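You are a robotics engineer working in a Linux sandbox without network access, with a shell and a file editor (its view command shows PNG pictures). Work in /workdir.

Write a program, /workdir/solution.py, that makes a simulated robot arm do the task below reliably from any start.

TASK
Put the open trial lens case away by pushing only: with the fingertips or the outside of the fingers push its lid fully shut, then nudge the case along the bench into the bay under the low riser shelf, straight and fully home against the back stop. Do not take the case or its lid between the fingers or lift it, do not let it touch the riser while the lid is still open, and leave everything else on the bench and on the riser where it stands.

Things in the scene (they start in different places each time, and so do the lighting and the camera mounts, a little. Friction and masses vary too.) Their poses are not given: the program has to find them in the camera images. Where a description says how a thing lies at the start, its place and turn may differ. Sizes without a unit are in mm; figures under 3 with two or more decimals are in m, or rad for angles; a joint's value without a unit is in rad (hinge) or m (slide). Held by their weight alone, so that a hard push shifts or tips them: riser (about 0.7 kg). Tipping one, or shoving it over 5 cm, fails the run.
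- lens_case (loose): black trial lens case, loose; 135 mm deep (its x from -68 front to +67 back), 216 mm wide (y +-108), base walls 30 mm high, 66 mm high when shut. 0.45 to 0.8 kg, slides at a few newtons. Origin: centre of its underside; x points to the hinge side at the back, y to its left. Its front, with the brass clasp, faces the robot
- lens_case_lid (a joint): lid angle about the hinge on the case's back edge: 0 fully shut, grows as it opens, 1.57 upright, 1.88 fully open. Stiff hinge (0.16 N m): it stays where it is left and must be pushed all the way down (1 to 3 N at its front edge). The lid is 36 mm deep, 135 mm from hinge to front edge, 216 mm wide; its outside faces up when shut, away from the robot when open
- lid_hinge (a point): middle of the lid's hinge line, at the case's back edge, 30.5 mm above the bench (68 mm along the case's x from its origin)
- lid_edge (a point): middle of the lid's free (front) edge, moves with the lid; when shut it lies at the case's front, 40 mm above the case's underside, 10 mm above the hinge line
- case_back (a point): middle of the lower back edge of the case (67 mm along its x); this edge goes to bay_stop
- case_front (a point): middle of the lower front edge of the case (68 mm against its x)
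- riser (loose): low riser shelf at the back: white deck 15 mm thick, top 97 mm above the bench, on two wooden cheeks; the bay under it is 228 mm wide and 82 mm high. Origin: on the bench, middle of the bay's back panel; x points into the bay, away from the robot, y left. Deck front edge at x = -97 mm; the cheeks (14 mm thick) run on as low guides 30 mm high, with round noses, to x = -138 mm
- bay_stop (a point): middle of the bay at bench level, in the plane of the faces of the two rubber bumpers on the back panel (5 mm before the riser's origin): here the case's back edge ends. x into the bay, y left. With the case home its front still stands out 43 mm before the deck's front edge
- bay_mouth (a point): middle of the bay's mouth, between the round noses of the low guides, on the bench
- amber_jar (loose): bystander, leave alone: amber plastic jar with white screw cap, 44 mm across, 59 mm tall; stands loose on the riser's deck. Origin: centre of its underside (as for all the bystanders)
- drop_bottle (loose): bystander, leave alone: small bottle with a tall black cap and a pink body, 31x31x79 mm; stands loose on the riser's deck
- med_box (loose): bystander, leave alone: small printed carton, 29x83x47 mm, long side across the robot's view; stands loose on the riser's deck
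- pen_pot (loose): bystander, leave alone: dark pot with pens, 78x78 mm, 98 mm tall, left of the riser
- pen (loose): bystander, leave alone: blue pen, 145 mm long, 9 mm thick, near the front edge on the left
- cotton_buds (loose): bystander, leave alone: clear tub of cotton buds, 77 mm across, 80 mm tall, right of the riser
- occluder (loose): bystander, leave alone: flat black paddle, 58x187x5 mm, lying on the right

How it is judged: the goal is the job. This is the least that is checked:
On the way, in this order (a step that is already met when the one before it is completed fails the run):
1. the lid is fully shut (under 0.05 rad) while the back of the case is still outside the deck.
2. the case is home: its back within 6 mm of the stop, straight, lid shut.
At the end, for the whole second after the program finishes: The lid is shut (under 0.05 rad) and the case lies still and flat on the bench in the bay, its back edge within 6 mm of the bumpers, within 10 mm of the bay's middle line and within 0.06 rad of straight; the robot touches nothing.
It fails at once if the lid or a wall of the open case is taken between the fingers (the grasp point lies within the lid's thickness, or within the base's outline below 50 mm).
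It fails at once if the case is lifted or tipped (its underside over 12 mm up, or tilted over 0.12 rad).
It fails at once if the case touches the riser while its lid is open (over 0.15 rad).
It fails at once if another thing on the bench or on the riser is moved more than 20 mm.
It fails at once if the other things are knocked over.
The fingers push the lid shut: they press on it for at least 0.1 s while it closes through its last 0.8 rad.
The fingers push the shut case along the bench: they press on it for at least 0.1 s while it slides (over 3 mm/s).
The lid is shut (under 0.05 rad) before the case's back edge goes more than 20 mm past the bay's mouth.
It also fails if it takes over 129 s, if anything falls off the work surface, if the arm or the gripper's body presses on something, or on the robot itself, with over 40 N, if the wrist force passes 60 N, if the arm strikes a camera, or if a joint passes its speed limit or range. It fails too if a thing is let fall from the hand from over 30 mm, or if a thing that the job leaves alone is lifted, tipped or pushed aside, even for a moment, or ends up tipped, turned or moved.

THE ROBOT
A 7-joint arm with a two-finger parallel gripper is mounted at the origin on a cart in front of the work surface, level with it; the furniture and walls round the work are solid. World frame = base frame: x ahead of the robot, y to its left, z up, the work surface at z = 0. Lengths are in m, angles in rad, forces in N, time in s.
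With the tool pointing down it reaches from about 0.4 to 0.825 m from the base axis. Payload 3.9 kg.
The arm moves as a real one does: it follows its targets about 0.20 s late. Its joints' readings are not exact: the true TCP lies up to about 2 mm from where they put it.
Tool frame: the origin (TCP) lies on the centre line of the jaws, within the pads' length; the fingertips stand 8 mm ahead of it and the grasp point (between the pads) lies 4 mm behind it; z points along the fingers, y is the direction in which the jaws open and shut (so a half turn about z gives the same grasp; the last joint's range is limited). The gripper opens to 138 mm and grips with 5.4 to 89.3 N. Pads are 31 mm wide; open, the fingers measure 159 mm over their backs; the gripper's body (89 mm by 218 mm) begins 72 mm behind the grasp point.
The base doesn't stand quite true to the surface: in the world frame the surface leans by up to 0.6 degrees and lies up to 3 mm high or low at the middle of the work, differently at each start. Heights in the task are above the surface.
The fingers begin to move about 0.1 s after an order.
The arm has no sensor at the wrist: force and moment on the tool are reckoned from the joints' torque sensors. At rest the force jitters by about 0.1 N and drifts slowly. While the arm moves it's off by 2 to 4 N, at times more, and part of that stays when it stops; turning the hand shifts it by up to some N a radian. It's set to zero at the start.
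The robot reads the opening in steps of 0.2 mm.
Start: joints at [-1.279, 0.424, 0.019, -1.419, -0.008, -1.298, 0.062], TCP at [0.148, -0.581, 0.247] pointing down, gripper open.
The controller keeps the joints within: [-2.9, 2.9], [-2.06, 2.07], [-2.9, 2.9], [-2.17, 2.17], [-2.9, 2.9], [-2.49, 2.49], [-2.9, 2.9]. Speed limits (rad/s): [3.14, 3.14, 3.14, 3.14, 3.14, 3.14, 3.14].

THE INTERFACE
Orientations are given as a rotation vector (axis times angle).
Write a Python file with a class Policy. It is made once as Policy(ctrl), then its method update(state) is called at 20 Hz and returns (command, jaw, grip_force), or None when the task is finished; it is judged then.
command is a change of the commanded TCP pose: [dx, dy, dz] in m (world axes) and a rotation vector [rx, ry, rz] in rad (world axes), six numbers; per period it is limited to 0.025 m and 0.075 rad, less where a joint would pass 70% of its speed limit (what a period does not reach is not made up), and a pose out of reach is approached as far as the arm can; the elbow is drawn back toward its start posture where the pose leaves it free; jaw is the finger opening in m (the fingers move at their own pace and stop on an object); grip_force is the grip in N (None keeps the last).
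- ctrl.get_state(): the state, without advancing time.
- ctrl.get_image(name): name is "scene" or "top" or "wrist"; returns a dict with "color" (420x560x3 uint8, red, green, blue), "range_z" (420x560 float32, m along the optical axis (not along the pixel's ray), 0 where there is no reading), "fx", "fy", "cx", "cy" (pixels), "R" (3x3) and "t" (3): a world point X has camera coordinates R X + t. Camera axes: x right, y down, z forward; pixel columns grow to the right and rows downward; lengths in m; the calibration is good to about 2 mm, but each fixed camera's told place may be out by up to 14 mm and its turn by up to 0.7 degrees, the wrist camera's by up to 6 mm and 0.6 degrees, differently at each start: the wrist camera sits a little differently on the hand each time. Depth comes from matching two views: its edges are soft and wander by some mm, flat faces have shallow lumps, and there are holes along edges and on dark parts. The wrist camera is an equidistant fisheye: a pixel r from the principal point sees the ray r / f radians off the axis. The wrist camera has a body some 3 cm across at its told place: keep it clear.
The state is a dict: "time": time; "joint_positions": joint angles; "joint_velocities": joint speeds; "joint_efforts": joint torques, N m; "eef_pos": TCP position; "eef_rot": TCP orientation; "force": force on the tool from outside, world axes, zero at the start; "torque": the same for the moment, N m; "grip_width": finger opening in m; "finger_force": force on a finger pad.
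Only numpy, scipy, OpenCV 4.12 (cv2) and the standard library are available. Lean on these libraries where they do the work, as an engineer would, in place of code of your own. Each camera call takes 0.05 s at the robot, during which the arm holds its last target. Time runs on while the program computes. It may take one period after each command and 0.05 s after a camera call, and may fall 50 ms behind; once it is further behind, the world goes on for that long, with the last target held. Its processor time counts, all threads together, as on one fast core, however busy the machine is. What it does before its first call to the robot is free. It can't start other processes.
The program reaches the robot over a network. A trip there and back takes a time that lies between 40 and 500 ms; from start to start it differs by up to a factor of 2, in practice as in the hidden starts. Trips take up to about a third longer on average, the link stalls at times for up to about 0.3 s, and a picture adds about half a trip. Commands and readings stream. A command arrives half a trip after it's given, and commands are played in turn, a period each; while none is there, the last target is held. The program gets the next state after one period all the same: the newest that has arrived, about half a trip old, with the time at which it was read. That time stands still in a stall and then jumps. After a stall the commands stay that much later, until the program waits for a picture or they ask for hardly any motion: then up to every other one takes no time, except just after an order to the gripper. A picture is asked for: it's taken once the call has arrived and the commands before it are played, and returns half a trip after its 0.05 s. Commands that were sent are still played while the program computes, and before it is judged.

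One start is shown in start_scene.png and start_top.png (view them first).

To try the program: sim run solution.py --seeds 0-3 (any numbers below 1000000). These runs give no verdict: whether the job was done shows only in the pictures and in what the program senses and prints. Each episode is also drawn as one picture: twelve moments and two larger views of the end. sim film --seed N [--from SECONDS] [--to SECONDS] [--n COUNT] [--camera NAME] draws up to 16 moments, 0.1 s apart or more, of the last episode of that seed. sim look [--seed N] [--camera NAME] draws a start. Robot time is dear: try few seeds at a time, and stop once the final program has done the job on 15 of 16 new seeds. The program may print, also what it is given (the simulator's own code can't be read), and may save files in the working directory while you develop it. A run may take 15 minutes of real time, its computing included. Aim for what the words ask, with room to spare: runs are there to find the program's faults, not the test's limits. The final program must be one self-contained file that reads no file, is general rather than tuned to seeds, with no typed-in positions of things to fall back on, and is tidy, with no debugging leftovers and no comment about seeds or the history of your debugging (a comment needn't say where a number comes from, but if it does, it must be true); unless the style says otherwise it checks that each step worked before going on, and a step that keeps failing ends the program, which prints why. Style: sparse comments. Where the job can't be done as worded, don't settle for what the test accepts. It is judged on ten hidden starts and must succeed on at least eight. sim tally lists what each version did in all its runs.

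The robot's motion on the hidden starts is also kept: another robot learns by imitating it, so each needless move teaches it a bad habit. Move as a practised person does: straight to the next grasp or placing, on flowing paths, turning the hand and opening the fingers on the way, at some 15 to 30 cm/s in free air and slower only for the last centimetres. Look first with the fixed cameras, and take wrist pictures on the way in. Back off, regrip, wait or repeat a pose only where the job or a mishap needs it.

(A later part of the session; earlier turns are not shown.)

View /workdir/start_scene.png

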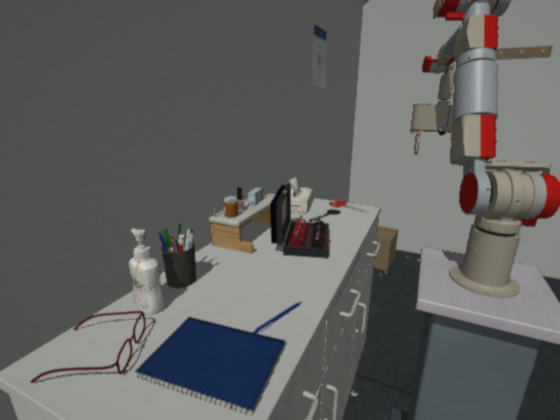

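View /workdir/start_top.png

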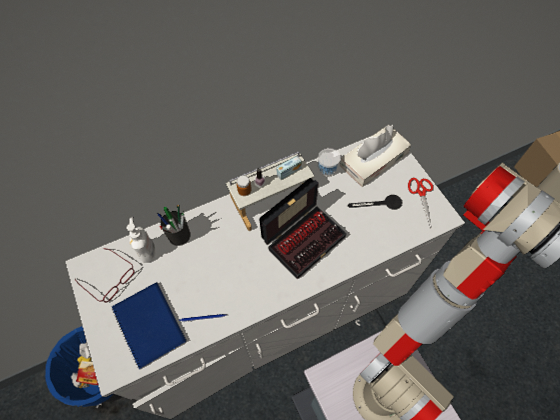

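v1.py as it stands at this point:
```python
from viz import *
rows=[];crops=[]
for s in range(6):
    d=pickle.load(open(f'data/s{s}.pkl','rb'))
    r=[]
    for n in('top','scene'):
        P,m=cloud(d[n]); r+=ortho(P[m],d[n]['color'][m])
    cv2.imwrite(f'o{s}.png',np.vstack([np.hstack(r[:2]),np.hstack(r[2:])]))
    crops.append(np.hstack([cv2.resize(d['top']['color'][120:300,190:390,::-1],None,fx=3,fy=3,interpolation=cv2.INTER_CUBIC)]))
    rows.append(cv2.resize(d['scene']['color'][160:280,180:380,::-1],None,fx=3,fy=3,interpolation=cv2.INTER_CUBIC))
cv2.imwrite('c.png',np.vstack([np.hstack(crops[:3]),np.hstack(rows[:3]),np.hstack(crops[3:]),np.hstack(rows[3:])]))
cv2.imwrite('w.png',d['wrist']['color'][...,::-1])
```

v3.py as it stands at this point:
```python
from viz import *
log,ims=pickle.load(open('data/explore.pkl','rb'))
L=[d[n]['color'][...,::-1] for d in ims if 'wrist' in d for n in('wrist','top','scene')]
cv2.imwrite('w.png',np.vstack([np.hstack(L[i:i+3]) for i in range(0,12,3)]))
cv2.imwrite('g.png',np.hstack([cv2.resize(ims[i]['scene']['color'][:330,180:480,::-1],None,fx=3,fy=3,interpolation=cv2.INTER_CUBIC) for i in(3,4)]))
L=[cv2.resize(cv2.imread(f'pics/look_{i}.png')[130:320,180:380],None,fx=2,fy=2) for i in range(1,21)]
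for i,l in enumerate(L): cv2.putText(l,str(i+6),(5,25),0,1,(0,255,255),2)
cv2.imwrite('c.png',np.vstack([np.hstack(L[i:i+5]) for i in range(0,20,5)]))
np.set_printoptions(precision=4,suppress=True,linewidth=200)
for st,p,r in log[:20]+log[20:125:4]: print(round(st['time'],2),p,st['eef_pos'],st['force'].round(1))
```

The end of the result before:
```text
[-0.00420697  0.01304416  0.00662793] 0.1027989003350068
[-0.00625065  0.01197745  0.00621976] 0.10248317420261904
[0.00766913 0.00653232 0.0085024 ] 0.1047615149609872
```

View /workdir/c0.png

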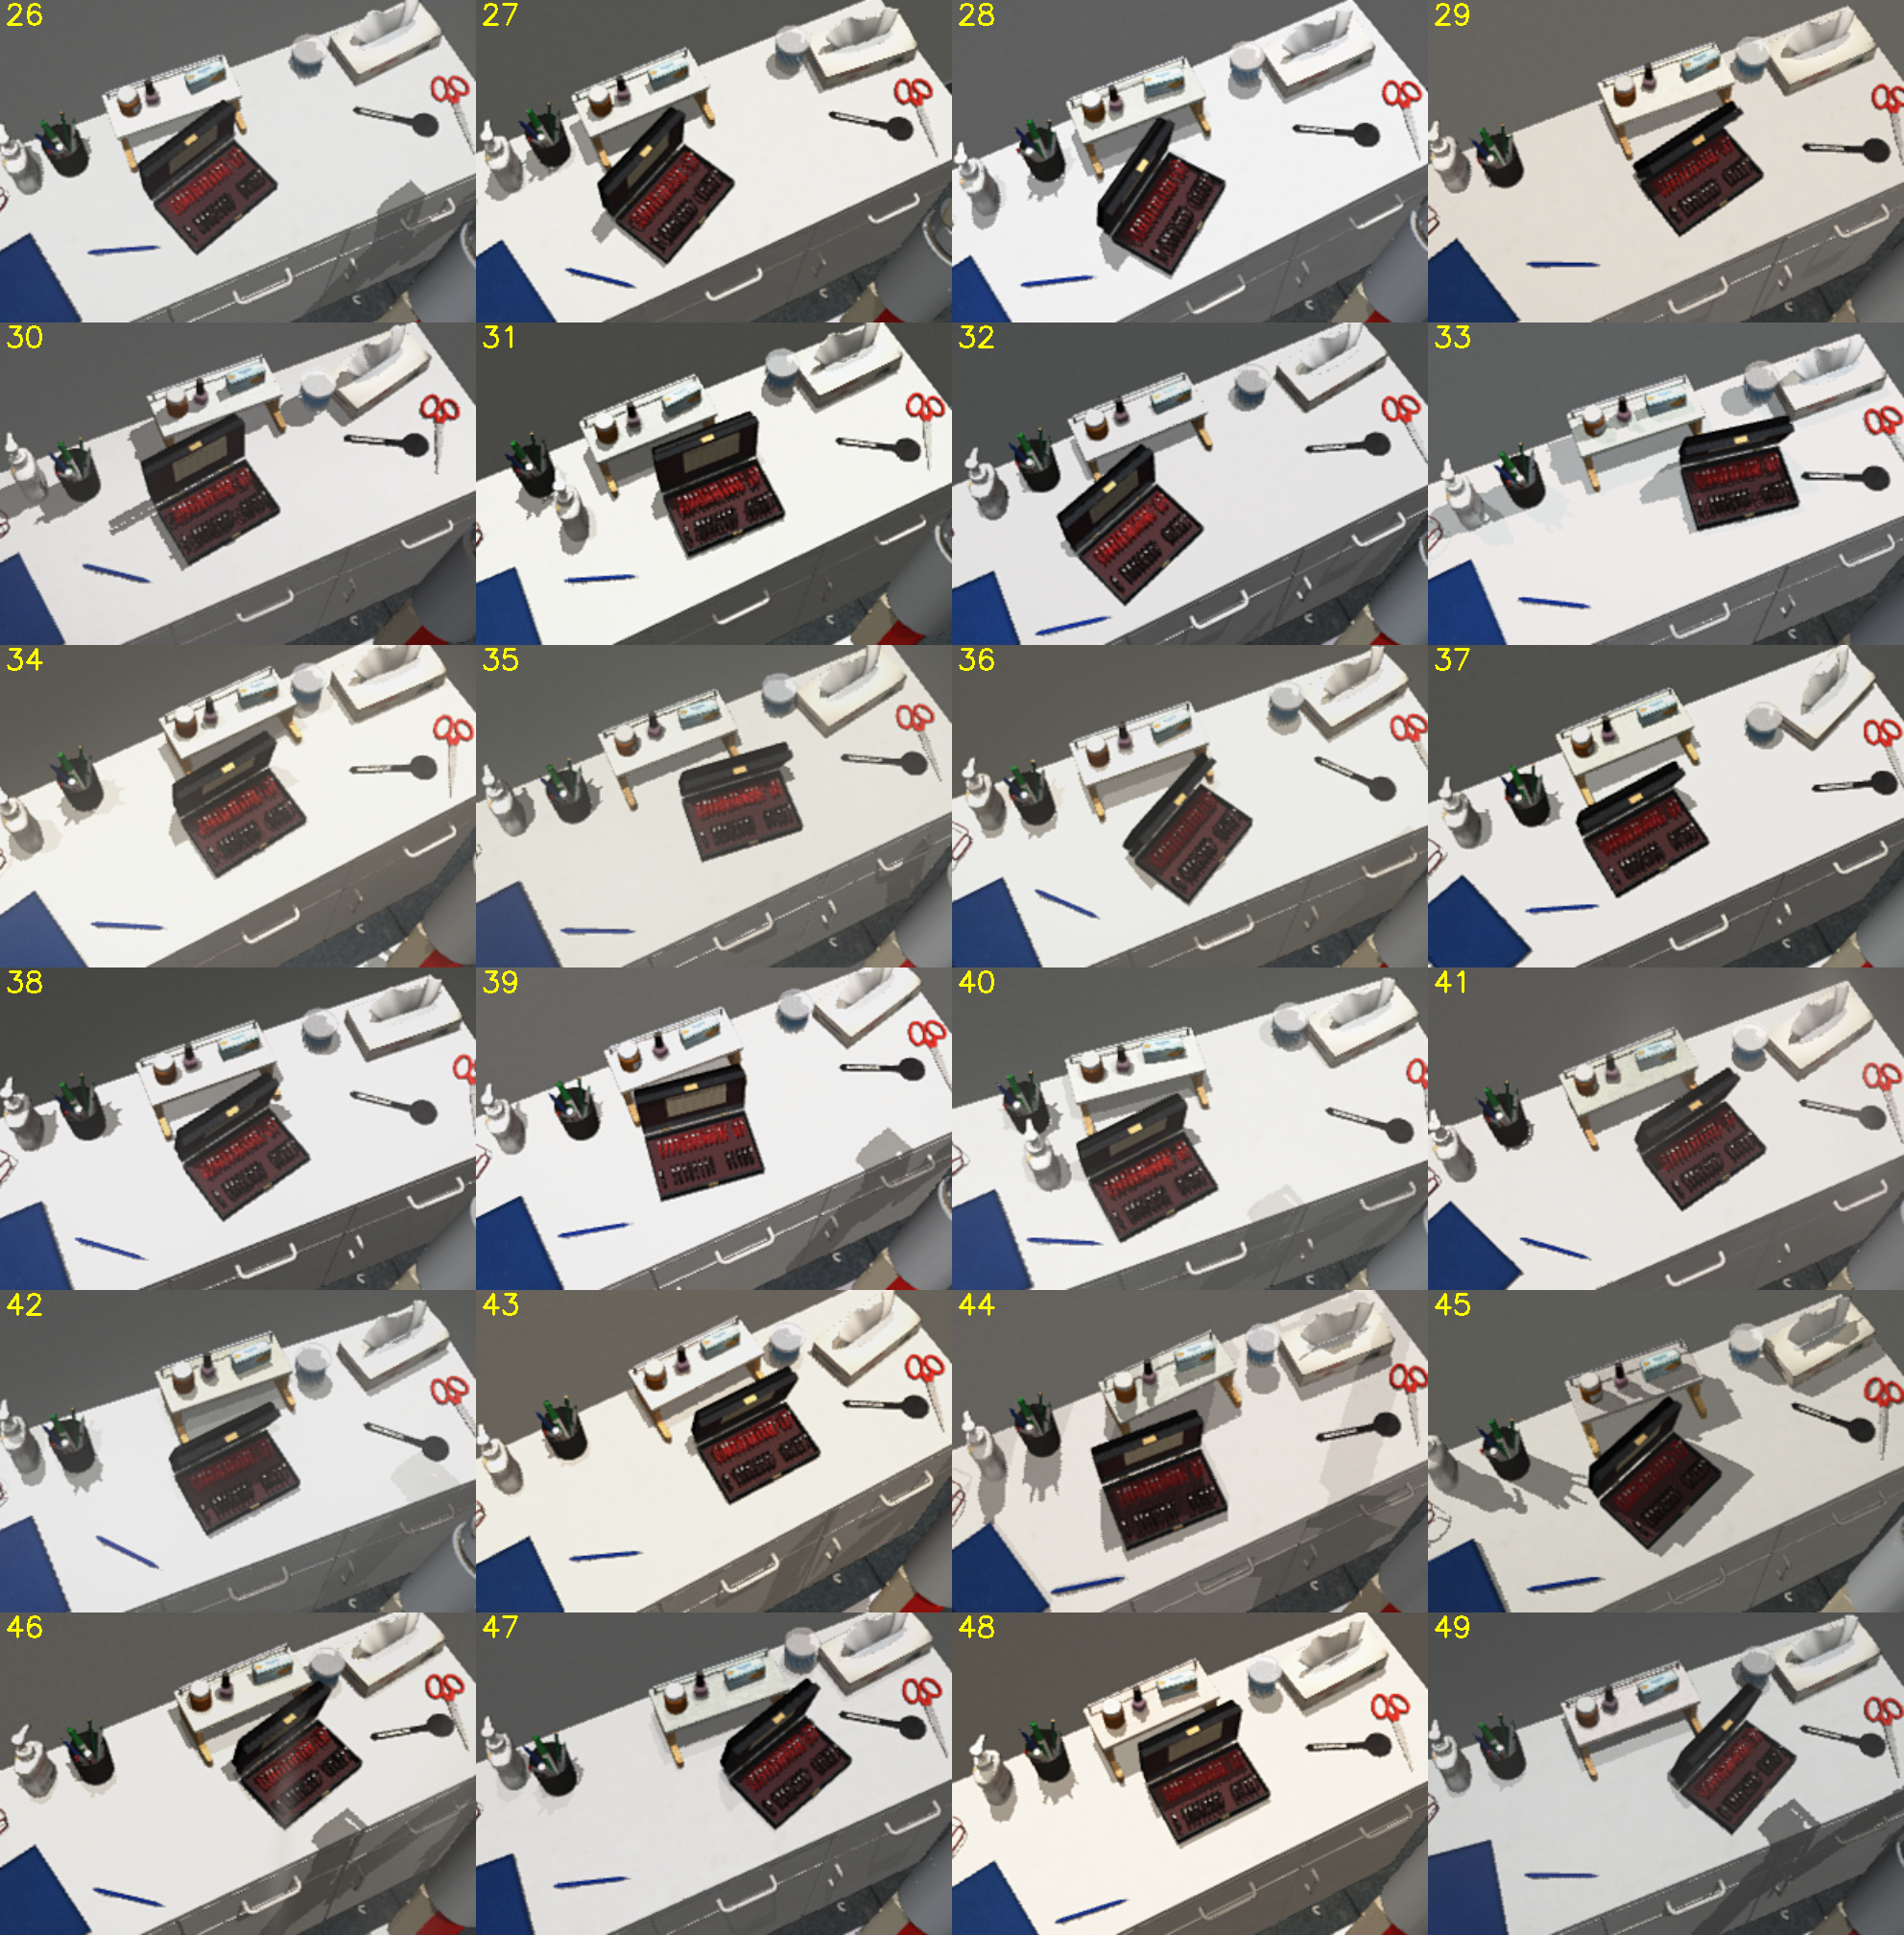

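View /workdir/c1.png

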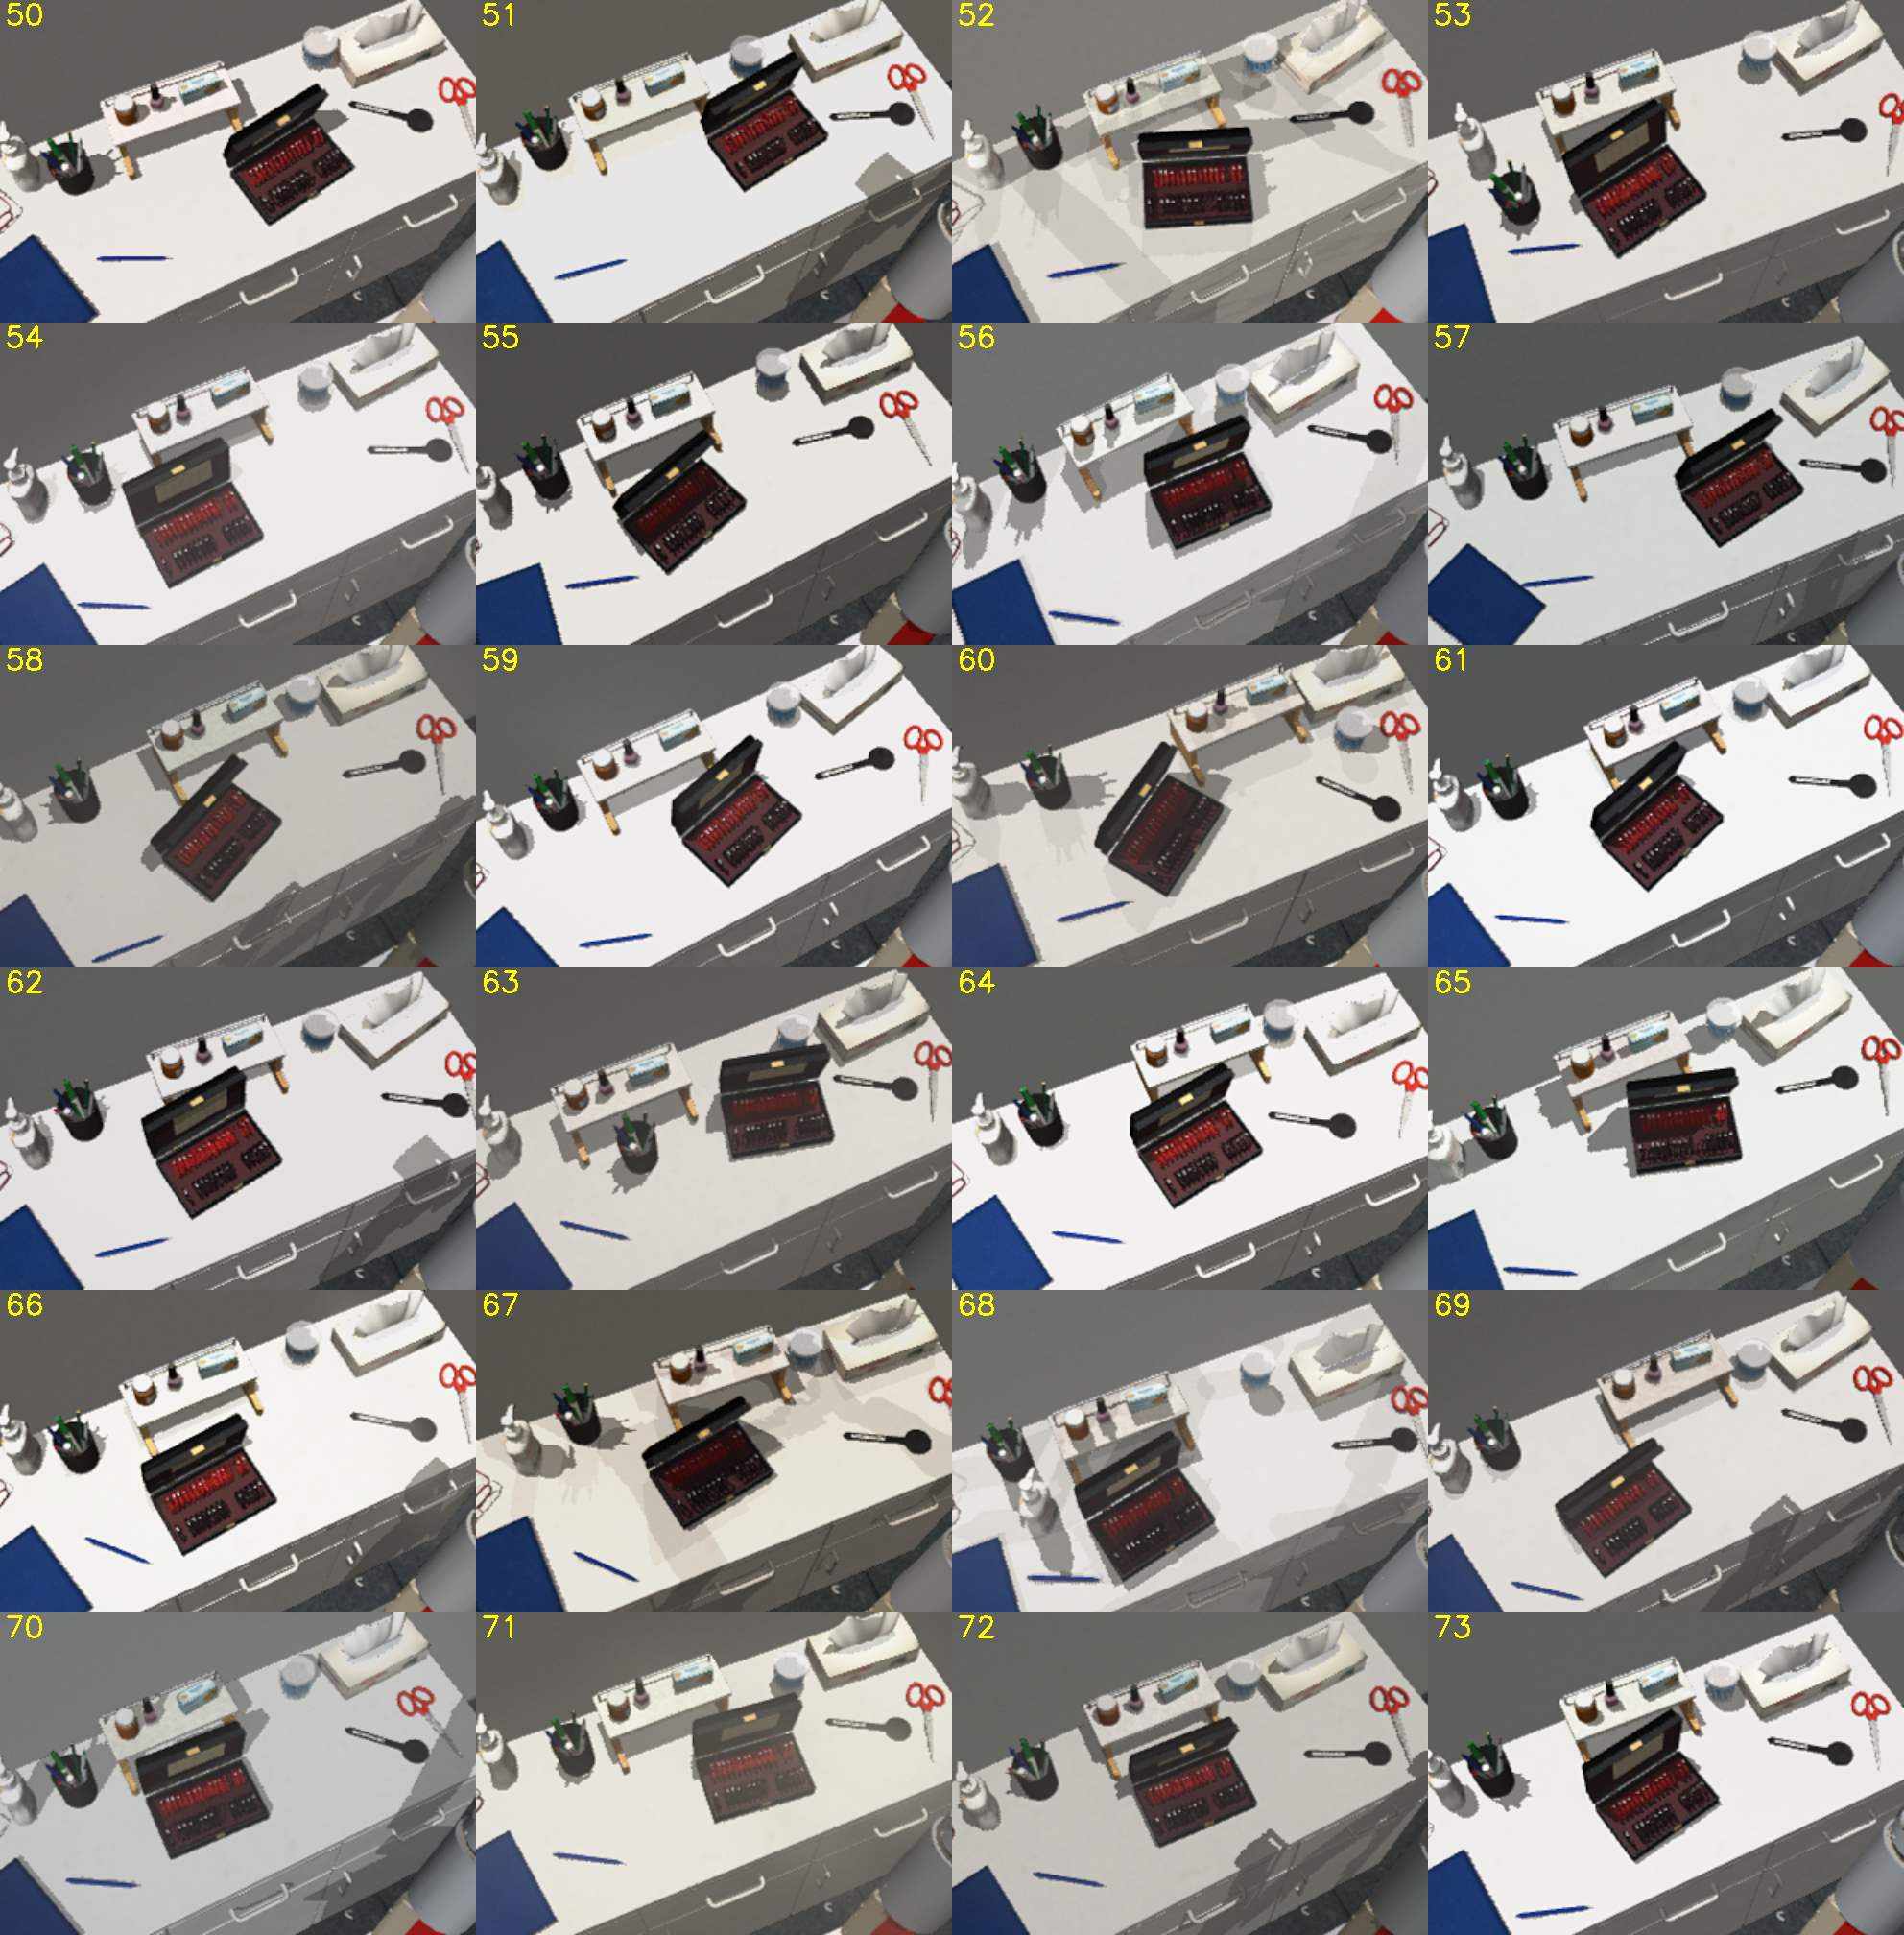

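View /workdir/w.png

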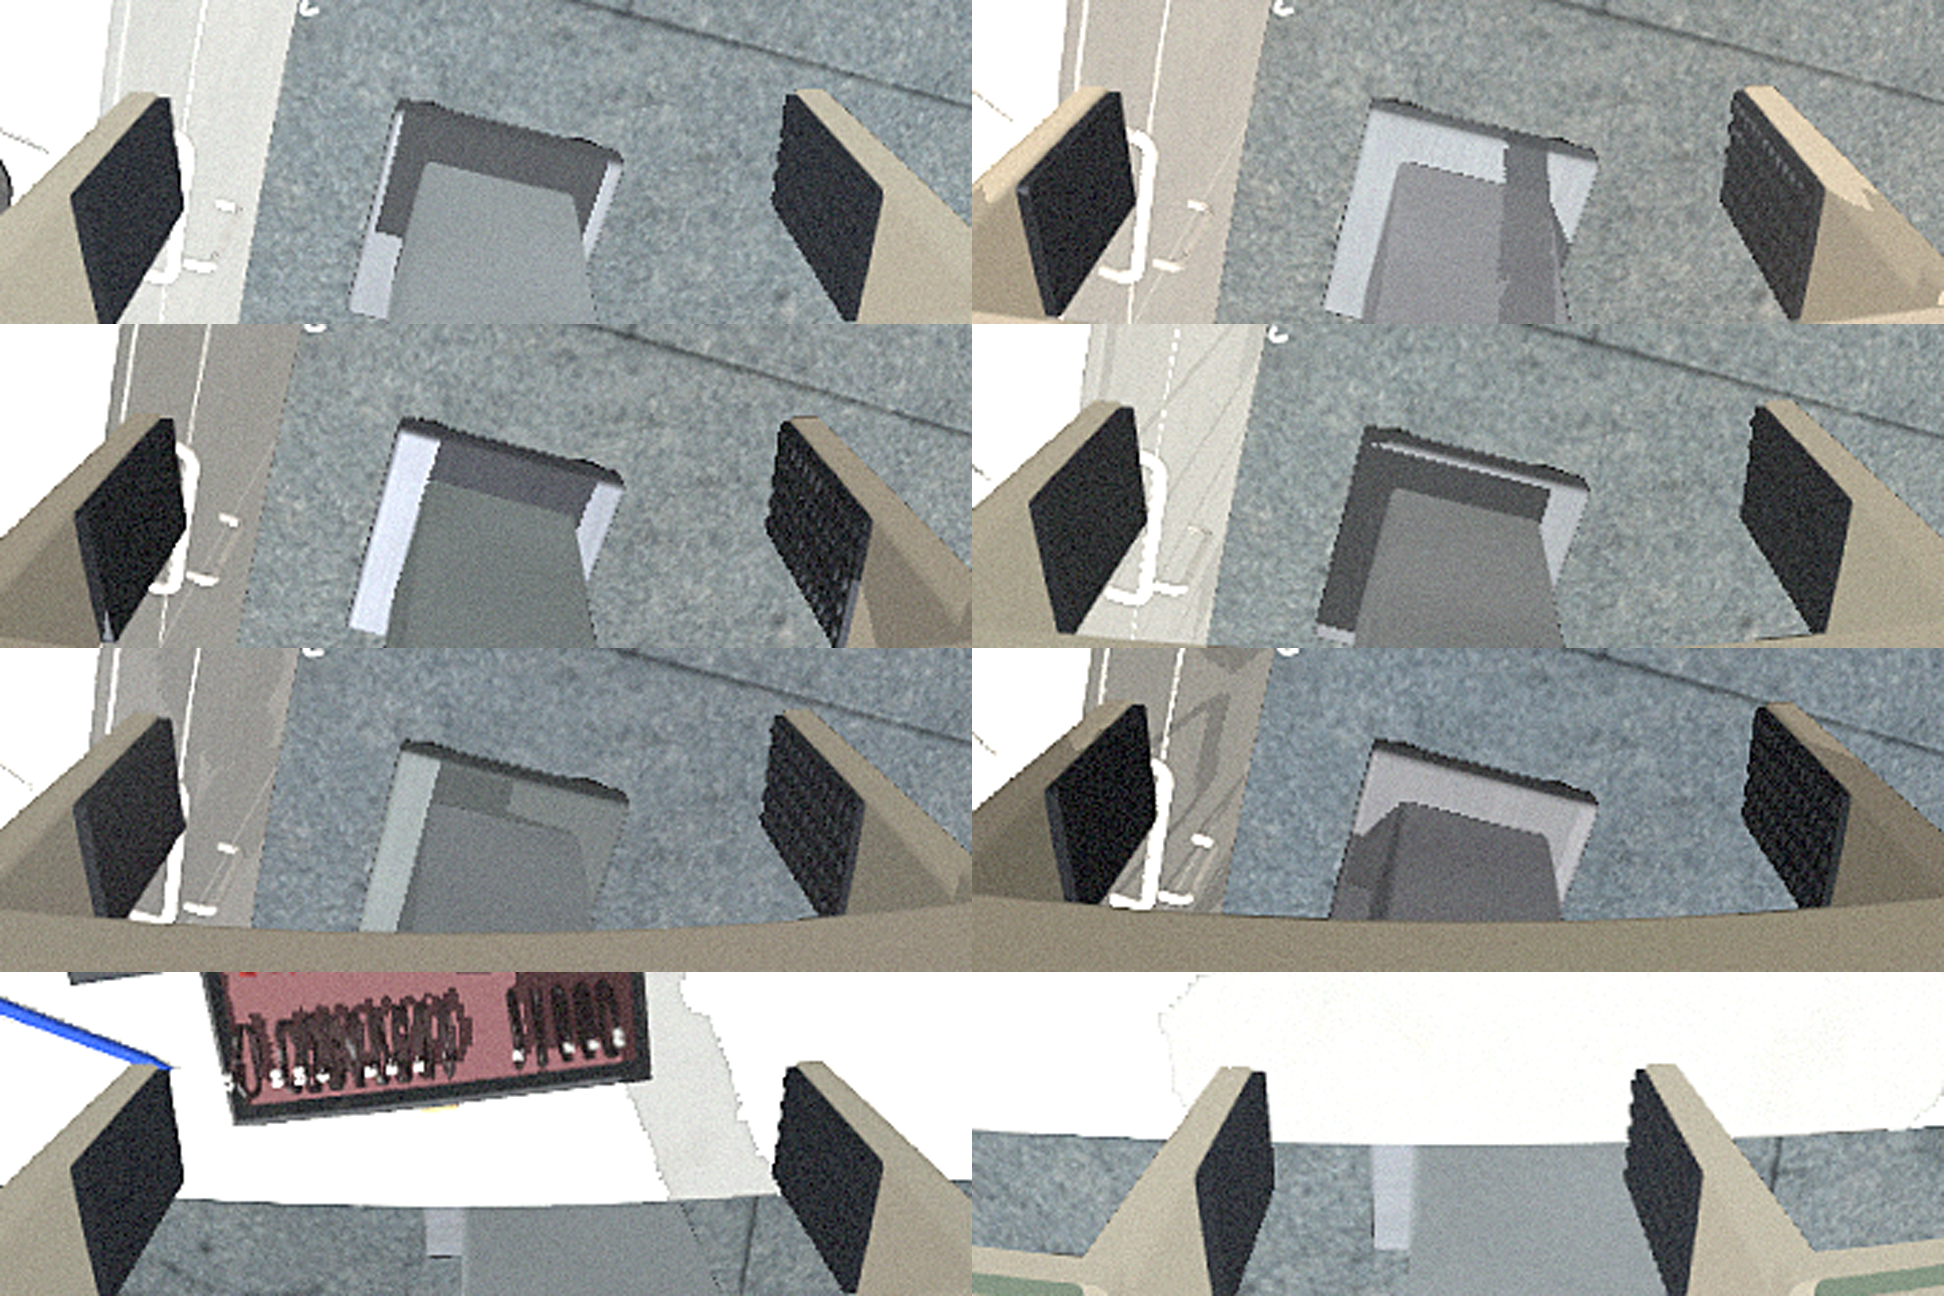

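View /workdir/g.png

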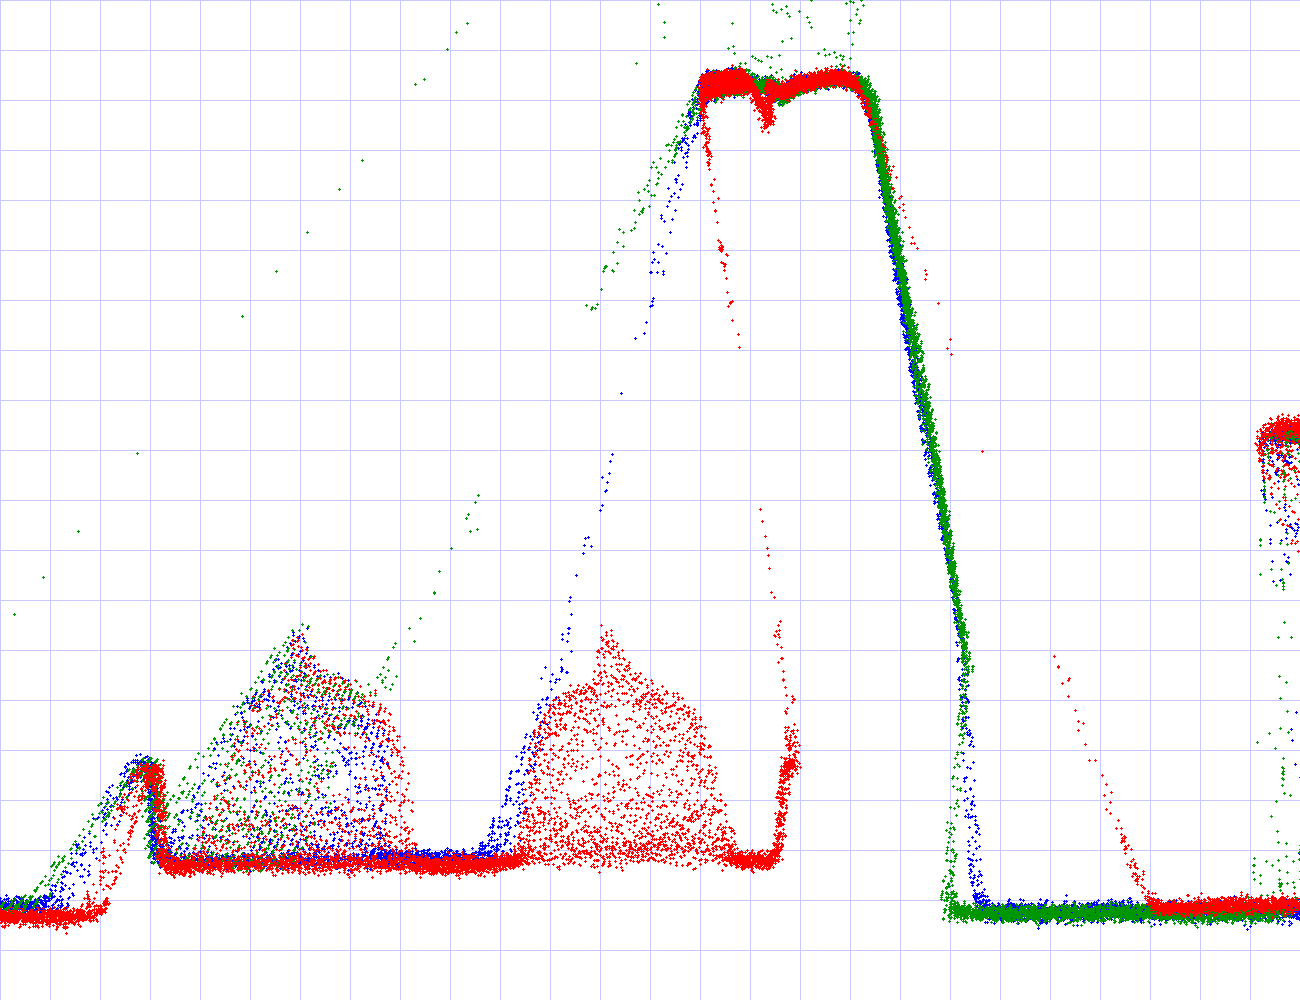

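```bash
cd /workdir; cat > part1.py <<'E'
"""Shut the trial lens case and push it home into the bay under the riser.

Planar poses are (x, y, yaw); the case has the lid angle as a fourth number.
The bay's pose is that of bay_stop. Heights are measured from the bench.
"""
from collections import namedtuple

import cv2
import numpy as np
from scipy import ndimage
from scipy.optimize import least_squares
from scipy.spatial.transform import Rotation

cv2.setNumThreads(1)

HALF_DEPTH, HALF_WIDTH, CASE_HEIGHT = 0.0675, 0.108, 0.066
HINGE = np.array([0.068, 0.0, 0.0305])
LID_LENGTH, LID_DEPTH = 0.135, 0.0355
MOUTH_X, DECK_X, DECK_TOP, GUIDE_Y, GUIDE_RADIUS = -0.133, -0.092, 0.097, 0.121, 0.007

START_POSITION = np.array([0.148, -0.581, 0.247])
TIP, PAD_HALF, FULL_JAW = 0.008, 0.0155, 0.138
SHOULDER_Z, HAND_LENGTH, MIN_WRIST_REACH = 0.234, 0.335, 0.455
PERIOD = 0.05


class Failure(Exception):
    pass


# ---------------------------------------------------------------- geometry

def turn(points, angle):
    out = np.array(points, float)
    c, s = np.cos(angle), np.sin(angle)
    out[..., :2] = out[..., :2] @ np.array([[c, s], [-s, c]])
    return out


def place(points, pose):
    out = turn(points, pose[2])
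    out[..., :2] += pose[:2]
    return out


def local(points, pose):
    out = np.array(points, float)
    out[..., :2] -= pose[:2]
    return turn(out, -pose[2])


def compose(frame, pose):
    return np.r_[place(pose[:2], frame), frame[2] + pose[2]]


def relative(frame, pose):
    return np.r_[local(pose[:2], frame), pose[2] - frame[2]]


def box(xs, ys, zs):
    return np.array([(x, y, z) for x in xs for y in ys for z in zs], float)


def box_distance(points, centre, half):
    q = np.abs(points - centre) - half
    return np.linalg.norm(np.maximum(q, 0), axis=-1) + np.minimum(q.max(-1), 0)


def lid_axes(angle):
    """Rows, in the case's frame: hinge to free edge, along the hinge, out of the lid's top."""
    c, s = np.cos(angle), np.sin(angle)
    return np.array([[-c, 0, s], [0, 1, 0], [s, 0, c]])


def lid_layer(height, inset, corner):
    return np.vstack([box((a, LID_LENGTH - a), (b - HALF_WIDTH, HALF_WIDTH - b), (height,))
                      for a, b in ((inset, inset + corner), (inset + corner, inset))])


def guide(side):
    arc = np.linspace(0, np.pi, 7)
    plan = np.c_[MOUTH_X + GUIDE_RADIUS * (1 - np.sin(arc)), GUIDE_RADIUS * np.cos(arc)]
    plan = np.vstack([plan, (DECK_X, -GUIDE_RADIUS), (DECK_X, GUIDE_RADIUS)])
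    return np.array([(x, y + side * GUIDE_Y, z) for x, y in plan for z in (0, 0.03)])


BASE = box((-HALF_DEPTH, HALF_DEPTH), (-HALF_WIDTH, HALF_WIDTH), (0, 0.03))
LID = np.vstack([lid_layer(0, 0, 0), lid_layer(0.019, 0, 0), lid_layer(0.028, 0, 0.005),
                 lid_layer(0.033, 0.0023, 0.004), lid_layer(LID_DEPTH, 0.007, 0.002)])
GUIDES = [guide(1), guide(-1)]
DECK = box((DECK_X, 0.015), (-0.131, 0.131), (0.082, DECK_TOP))
CHEEKS = [box((DECK_X, 0.015), (s * 0.114, s * 0.128), (0, 0.082)) for s in (1, -1)]


def case_solids(case):
    return [place(BASE, case), place(LID @ lid_axes(case[3]) + HINGE, case)]


def placed(solids, pose):
    return [place(solid, pose) for solid in solids]


# ---------------------------------------------------------------- vision

class View:
    """One picture, with its pixels as world points."""

    def __init__(self, image, fisheye=False):
        self.fisheye = fisheye
        self.focal = np.array([image["fx"], image["fy"]])
        self.middle = np.array([image["cx"], image["cy"]])
        self.axes = np.array(image["R"]).T
        self.eye = -self.axes @ image["t"]
        self.color = image["color"].astype(np.float32)
        self.grey = cv2.cvtColor(self.color, cv2.COLOR_RGB2GRAY)
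        self.depth = image["range_z"]
        self.hand = np.zeros(self.depth.shape, bool)

    def level(self, pivot=None):
        """Tilt the view about the pivot and shift it so that the bench is z = 0."""
        rows, cols = self.depth.shape
        x, y = np.meshgrid((np.arange(cols) - self.middle[0]) / self.focal[0],
                           (np.arange(rows) - self.middle[1]) / self.focal[1])
        if self.fisheye:
            r = np.hypot(x, y) + 1e-9
            stretch = np.tan(r) / r
            x, y = x * stretch, y * stretch
        points = np.dstack([x * self.depth, y * self.depth, self.depth]) @ self.axes.T + self.eye
        self.valid = (self.depth > 0) & ~self.hand & (points[..., 0] > 0.25)
        sample = points[::4, ::4][self.valid[::4, ::4]]
        design, plane = np.c_[sample[:, :2], np.ones(len(sample))], np.zeros(3)
        for band in (0.04, 0.015, 0.008, 0.004, 0.002):
            flat = np.abs(sample[:, 2] - design @ plane) < band
            if flat.sum() < 50:
                raise Failure("the bench is not in view")
            plane = np.linalg.lstsq(design[flat], sample[flat, 2], rcond=None)[0]
        pivot = sample[flat].mean(0) if pivot is None else pivot
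        self.bench_z = plane @ (*pivot[:2], 1)
        tilt = Rotation.from_rotvec([-plane[1], plane[0], 0]).as_matrix()
        shift = pivot - tilt @ pivot - (0, 0, self.bench_z)
        self.axes, self.eye = tilt @ self.axes, tilt @ self.eye + shift
        self.points = points @ tilt.T + shift
        self.height = self.points[..., 2]
        self.bench = self.valid & (np.abs(self.height) < 0.006)
        black = np.percentile(self.grey[self.valid & (self.height > -0.01)], 0.3)
        self.shade = (self.grey - black) / (np.percentile(self.grey[self.bench], 85) - black)
        tint = self.color / np.median(self.color[self.bench][::8], axis=0)
        self.warmth = (tint[..., 0] - tint[..., 2]) / (tint[..., 0] + tint[..., 2] + 0.2)

    def project(self, points):
        p = (points - self.eye) @ self.axes
        r = np.hypot(p[:, 0], p[:, 1]) + 1e-12
        scale = np.arctan2(r, p[:, 2]) / r if self.fisheye else 1 / p[:, 2]
        return p[:, :2] * scale[:, None] * self.focal + self.middle

    def outline(self, solid):
        """Weights on a convex solid's corners that give points round its silhouette."""
        rays = solid - self.eye
        hull = cv2.convexHull(np.float32(rays[:, :2] / rays[:, 2:]), returnPoints=False).ravel()
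        hull = np.r_[hull, hull[0]]
        run = np.r_[0, np.cumsum(np.linalg.norm(np.diff(self.project(solid[hull]), axis=0), axis=1))]
        at = np.interp(np.arange(0, run[-1] - 1, max(2, run[-1] / 200)), run, np.arange(len(hull)))
        edge, share, corner = at.astype(int), (at % 1)[:, None], np.eye(len(solid))[hull]
        return corner[edge] * (1 - share) + corner[edge + 1] * share

    def mask(self, solids, grow):
        out = np.zeros(self.depth.shape, np.uint8)
        for solid in solids:
            ring = [np.int32(np.round(self.project(self.outline(solid) @ solid)))]
            cv2.fillPoly(out, ring, 1)
            cv2.polylines(out, ring, True, 1, 2 * grow)
        return out > 0

    def edges(self, solid, feature, hidden, reach, contrast):
        """Pair silhouette points with the places nearby where the feature drops, going outward."""
        weights = self.outline(solid)
        pixels = self.project(weights @ solid)
        along = np.roll(pixels, -1, 0) - np.roll(pixels, 1, 0)
        normal = along[:, ::-1] * (1, -1) / np.linalg.norm(along, axis=1, keepdims=True)
        normal *= np.sign(np.sum(normal * (pixels - pixels.mean(0))))
        steps = np.arange(-reach - 2, reach + 2.01, 0.25)
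        probes = (pixels[:, None] + steps[:, None] * normal[:, None]).transpose(2, 0, 1)[::-1]
        profile = ndimage.map_coordinates(feature, probes, order=1, mode="nearest")
        blind = ndimage.map_coordinates(np.uint8(hidden), probes, order=0, cval=1)
        blind = ndimage.maximum_filter1d(blind, 13, axis=1) > 0
        drop = -10 * ndimage.gaussian_filter1d(profile, 3, axis=1, order=1) * ~blind
        best = drop.argmax(1)
        good = (drop.max(1) > contrast) & (np.abs(steps[best]) < reach) & ~blind[:, len(steps) // 2]
        return weights[good], (pixels + steps[best, None] * normal)[good], normal[good]

    def fit(self, model, guess, features, hidden, reaches, extra):
        """Fit model(parameters), a list of convex solids, to the edges in one feature image each.

        Returns the parameters and how many edge points of each solid agree with them.
        """
        def misses(x):
            return [np.sum((self.project(w @ solid) - found) * normal, axis=1)
                    for solid, (w, found, normal) in zip(model(x), pairs)]

        for reach in reaches:
            solids = model(guess)
            pairs = [self.edges(solid, feature, hidden | self.mask(solids[:i] + solids[i + 1:], 1), reach, 0.25)
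                     for i, (solid, feature) in enumerate(zip(solids, features))]
            guess = least_squares(lambda x: np.concatenate(misses(x) + [extra(x)]), guess, x_scale="jac",
                                  loss="cauchy", f_scale=max(1, reach / 4), max_nfev=8).x
        return guess, [int(np.sum(np.abs(m) < 1.5)) for m in misses(guess)]


def calibrate_mount(view, state):
    """Place and axes of the wrist camera in the tool frame: as told, and as the pads show them."""
    tool = Rotation.from_rotvec(state["eef_rot"]).as_matrix()
    eye, axes = (view.eye - state["eef_pos"]) @ tool, tool.T @ view.axes
    half = state["grip_width"] / 2
    pads = [box((-PAD_HALF, PAD_HALF), (s * half, s * (half + PAD_T)), (PAD_Z, TIP)) for s in (1, -1)]

    def model(x):
        return [turn(pad - eye - x[:3], -x[3]) @ tool.T + view.eye for pad in pads]

    black = np.percentile(cv2.blur(view.grey, (3, 3))[view.mask(model(np.zeros(4)), 1)], 20)
    darkness = -np.log(np.clip(view.grey - black, 0, 60) + 20)
    x, support = view.fit(model, np.zeros(4), [darkness] * 2, view.hand, (14, 8, 4, 3),
                          lambda x: x / (0.005, 0.005, 0.005, 0.005))
    if min(support) < 30 or np.abs(x[:3]).max() > 0.012:
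        print("the pads are not clear in the wrist picture; using the camera's told place")
        x = np.zeros(4)
    return (eye, axes), (eye + x[:3], turn(axes.T, x[3]).T)


def locate(view, layers, yaws, name):
    """Best planar pose for layers of (pixel mask, weight, rectangles in the thing's frame)."""
    cell, low, size, half = 0.004, np.array([0.25, -0.6]), (160, 320), 48
    maps = []
    for pixels, _, _ in layers:
        index = np.int32(np.round((view.points[pixels, :2] - low) / cell))
        seen = np.zeros(size, np.float32)
        seen[tuple(index[np.all((index >= 0) & (index < size), axis=1)].T)] = 1
        maps.append(seen)
    grid = np.moveaxis(np.mgrid[-half:half + 1, -half:half + 1], 0, -1) * cell
    kernels = [np.float32(weight * sum(np.clip(0.5 - box_distance(grid, c, h) / cell, 0, 1) for c, h in shapes))
               for _, weight, shapes in layers]
    best, pose = 200, None
    for yaw in yaws:
        spin = cv2.getRotationMatrix2D((half, half), np.degrees(yaw), 1)
        score = sum(cv2.filter2D(m, -1, cv2.warpAffine(k, spin, k.shape), borderType=cv2.BORDER_CONSTANT)
                    for m, k in zip(maps, kernels))
        if score.max() > best:
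            best, pose = score.max(), np.r_[low + cell * np.array(np.unravel_index(score.argmax(), size)), yaw]
    if pose is None:
        raise Failure(f"the {name} was not found")
    return pose


def locate_case(view):
    footprint = [((0, 0), (HALF_DEPTH, HALF_WIDTH))]
    dark = view.valid & (view.shade < 0.3)
    pose = locate(view, [(dark & (view.height > 0.006) & (view.height < 0.06) & (view.warmth > 0.02), 1, footprint),
                         (view.bench & ~dark, -1, footprint)], np.arange(-0.9, 0.91, 0.15), "case")
    p = local(view.points[dark & (view.height > 0.07)], pose) - HINGE
    p = p[(np.abs(p[:, 1]) < 0.09) & (np.abs(np.hypot(p[:, 0], p[:, 2]) - 0.11) < 0.04) & (p[:, 0] < 0.08)]
    angle = np.median(np.arctan2(p[:, 2], -p[:, 0])) - 0.15 if len(p) > 30 else 0.0
    return fit_case_depth(view, np.r_[pose, angle])


def locate_bay(view, yaws):
    deck = [((DECK_X + 0.045, 0), (0.045, 0.13))]
    apron = [((DECK_X - 0.02, 0), (0.02, 0.15))]
    guides = [((MOUTH_X + 0.02, s * GUIDE_Y), (0.02, 0.009)) for s in (1, -1)]
    white = view.valid & (np.abs(view.height - DECK_TOP) < 0.008) & (view.shade > 0.35)
    wood = view.valid & (view.warmth > 0.1) & (view.shade > 0.3) & (np.abs(view.height - 0.02) < 0.02)
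    return locate(view, [(white, 1, deck), (white, -1, apron), (wood, 3, guides)], yaws, "riser")


def case_points(view, case):
    points = view.points[::2, ::2][(view.valid & (view.shade < 0.25) & (view.height > 0.006))[::2, ::2]]
    points = points[::len(points) // 2000 + 1]
    points = points[case_distance(points, case) < 0.025]
    if len(points) < 50:
        raise Failure("the case is not where it should be")
    return points[::len(points) // 500 + 1]


def on_lid(points, case):
    return (local(points, case) - HINGE) @ lid_axes(case[3]).T


def case_distance(points, case):
    lid = np.array([LID_LENGTH / 2, HALF_WIDTH, LID_DEPTH / 2])
    base = box_distance(local(points, case), (0, 0, 0.025), (HALF_DEPTH, HALF_WIDTH, 0.025))
    return np.minimum(np.maximum(base, 0), np.abs(box_distance(on_lid(points, case), lid * (1, 0, 1), lid)))


def fit_case_depth(view, guess):
    points = case_points(view, guess)
    return least_squares(lambda x: np.r_[case_distance(points, x), (x - guess) * (0.3, 0.3, 0.03, 0.01)], guess,
                         x_scale=(1, 1, 10, 10), loss="cauchy", f_scale=0.004, max_nfev=15).x


def darkness(view):
    return -np.log(np.clip(view.shade, 0.05, 0.6) + 0.15)


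def fit_case(view, guess, bay):
    rough = fit_case_depth(view, guess)
    points = case_points(view, rough)
    top = points[box_distance(on_lid(points, rough), (LID_LENGTH / 2, 0, LID_DEPTH), (0.055, 0.095, 0.008)) < 0]

    def extra(x):
        return np.r_[(on_lid(top, x)[:, 2] - LID_DEPTH) / 0.003, (x - guess) / (0.01, 0.01, 0.1, 0.2)]

    hidden = view.hand | view.mask(placed([DECK], bay), 8)
    case, support = view.fit(case_solids, rough, [darkness(view)] * 2, hidden, (14, 6, 3), extra)
    if sum(support) < 25:
        raise Failure("the case's outline is not clear in the wrist picture")
    return case


def fit_bay(view, guess, case, trust):
    """Refine the bay's pose from the guides and the deck's front edge; also returns the edge support."""
    deck = view.points[view.valid & (np.abs(view.height - DECK_TOP) < 0.004) & (view.shade > 0.3)]
    p = local(deck, guess)
    strips = [np.flatnonzero((np.abs(p[:, 1] - y) < 0.004) & (np.abs(p[:, 0] - DECK_X) < 0.015))
              for y in np.arange(-0.112, 0.113, 0.008)]
    rim = deck[[s[p[s, 0].argmin()] for s in strips if len(s) > 10]]
    mouth = np.array([MOUTH_X, 0, 0])

    def extra(x):
        return np.r_[(local(rim, x)[:, 0] - DECK_X) / 0.002, (compose(x, mouth) - compose(guess, mouth)) / trust]

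    hidden = view.hand | view.mask(case_solids(case), 2) | view.mask(placed([DECK] + CHEEKS, guess), 3)
    wood = np.clip(view.warmth, 0, 0.2) * 6
    return view.fit(lambda x: placed(GUIDES, x), guess, [wood] * 2, hidden, (8, 4, 3), extra)


def clutter(view, case, bay):
    """Points on everything but the bench, the case and the riser."""
    height = cv2.medianBlur(np.float32(np.where(view.valid, view.height, 0)), 3)
    if view.fisheye:
        thing = (height > 0.01) | ((height > 0.0035) & (view.shade < 0.6))
    else:
        thing = (height > 0.025) | ((height > -0.004) & ((view.shade < 0.15) | (view.warmth < -0.12)))
    thing = cv2.morphologyEx(np.uint8(thing), cv2.MORPH_OPEN, np.ones((2, 2), np.uint8)) > 0
    riser = view.mask(placed([DECK] + CHEEKS + GUIDES, bay), 6) & (view.height < DECK_TOP + 0.015)
    return view.points[thing & view.valid & ~riser & ~view.mask(case_solids(case), 7) & (view.height < 0.3)]


E
cat > t1.py <<'E'
import pickle,time,part1 as S
from part1 import *
np.set_printoptions(precision=4,suppress=True,linewidth=200)
D=[pickle.load(open(f'data/s{s}.pkl','rb')) for s in range(6)]
log,ims=pickle.load(open('data/explore.pkl','rb'))
print([(round(l[0]['time'],2),round(l[0]['grip_width'],3)) for l in log[105:130:2]])
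for d in D+[ims[0],ims[6]]:
    view=View(d['wrist'],True);state=d['state']
    tool = Rotation.from_rotvec(state["eef_rot"]).as_matrix()
    eye=(view.eye - state["eef_pos"]) @ tool; half=state['grip_width']/2
    def model(x):
        pads = [box((-x[4], x[4]), (s * half, s * (half + x[5])), (x[6], TIP)) for s in (1, -1)]
        return [turn(pad - eye - x[:3], -x[3]) @ tool.T + view.eye for pad in pads]
    g=np.r_[0,0,0,0,.0155,.002,-.035]
    black = np.percentile(cv2.blur(view.grey, (3, 3))[view.mask(model(g), 1)], 20)
    dk = -np.log(np.clip(view.grey - black, 0, 60) + 20)
    print(view.fit(model,g,[dk]*2,view.hand,(14,14,8,8,4,3),lambda x:(x-g)/.01))
for d in D:
    t=time.time();v=View(d['top']);v.level();t1=time.time();c=locate_case(v);t2=time.time();b=locate_bay(v,np.arange(-.3,.31,.05));print(c,b,relative(b,c),t1-t,t2-t1,time.time()-t2)
for i in (0,1,2,6):
    v=View(ims[i]['wrist'],True);v.level(ims[i]['state']['eef_pos']);print(ims[i]['state']['eef_pos'],v.bench_z)
ax=np.array([[0,0,1],[0,1,0]]*4)[:7]*np.array([1,1,1,-1,1,-1,1])[:,None];R=Rotation.identity()
for q,a in zip([-1.279, 0.424, 0.019, -1.419, -0.008, -1.298, 0.062],ax):R=R*Rotation.from_rotvec(q*a)
R=R*Rotation.from_rotvec([0,0,np.pi]);print(R.as_euler('ZYX'))
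R0=Rotation.from_rotvec(log[0][0]['eef_rot']);print((R0.inv()*R).as_rotvec(), Rotation.from_rotvec(ims[0]['state']['eef_rot']).as_euler('ZYX'))
E
OMP_NUM_THREADS=1 python3 t1.py
```

```text
[(5.13, 0.137), (5.23, 0.137), (6.6, 0.137), (6.68, 0.137), (6.8, 0.137), (6.88, 0.133), (7.0, 0.106), (7.08, 0.088), (7.18, 0.081), (7.3, 0.08), (7.4, 0.08), (8.77, 0.08), (8.85, 0.08)]
(array([ 0.0026, -0.0015,  0.0041,  0.0096,  0.0139,  0.0028, -0.04  ]), [99, 100])
(array([ 0.0017,  0.0039,  0.0029,  0.0068,  0.0139,  0.0027, -0.0406]), [99, 100])
(array([ 0.0037, -0.0021,  0.0012, -0.0037,  0.014 ,  0.0027, -0.0406]), [85, 96])
(array([-0.001 , -0.0004,  0.0048,  0.0045,  0.0138,  0.0031, -0.0396]), [100, 100])
(array([-0.0005, -0.0001, -0.003 ,  0.0082,  0.0125,  0.006 , -0.0342]), [86, 86])
(array([-0.0031, -0.0024, -0.0007, -0.0032,  0.0122,  0.0069, -0.0329]), [86, 85])
(array([ 0.0023, -0.0024,  0.0044,  0.0076,  0.014 ,  0.0027, -0.0397]), [99, 99])
(array([ 0.003 , -0.0016,  0.0041,  0.0117,  0.0139,  0.0026, -0.0401]), [97, 97])
[0.4808 0.1322 0.1158 1.4147] [ 0.726  0.08  -0.05 ] [-0.2475  0.0399  0.1658] 0.10201501846313477 0.329378604888916 0.42519116401672363
[0.4795 0.1372 0.5303 1.2376] [ 0.726  0.136 -0.   ] [-0.2465  0.0012  0.5303] 0.026989459991455078 0.2938120365142822 0.4690365791320801
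[ 0.5089  0.0275 -0.2065  1.3009] [ 0.746  0.1   -0.05 ] [-0.2332 -0.0843 -0.1565] 0.03707385063171387 0.2669250965118408 0.36260390281677246
[0.4995 0.0598 0.0534 1.469 ] [ 0.734  0.02  -0.   ] [-0.2345  0.0398  0.0534] 0.022802114486694336 0.2161402702331543 0.3296806812286377
[ 0.4849  0.0404 -0.1543  1.5336] [ 0.718  0.032 -0.1  ] [-0.2328 -0.015  -0.0543] 0.03827619552612305 0.2732818126678467 0.4184134006500244
[ 0.5036  0.0531 -0.0906  1.1574] [ 0.746  0.08  -0.05 ] [-0.2407 -0.039  -0.0406] 0.030871868133544922 0.3112328052520752 0.49123620986938477
[0.4944 0.115  0.2638] 0.007762178355887105
[0.5445 0.125  0.2137] 0.007354824141074972
[0.4749 0.2453 0.2243] 0.008302668789457172
[0.3567 0.0962 0.0549] 0.006898951692895406
[-1.3215 -0.0007 -3.1414]
[-0.0068  0.0092  0.0045] [-0.0039 -0.0087  3.1347]
```

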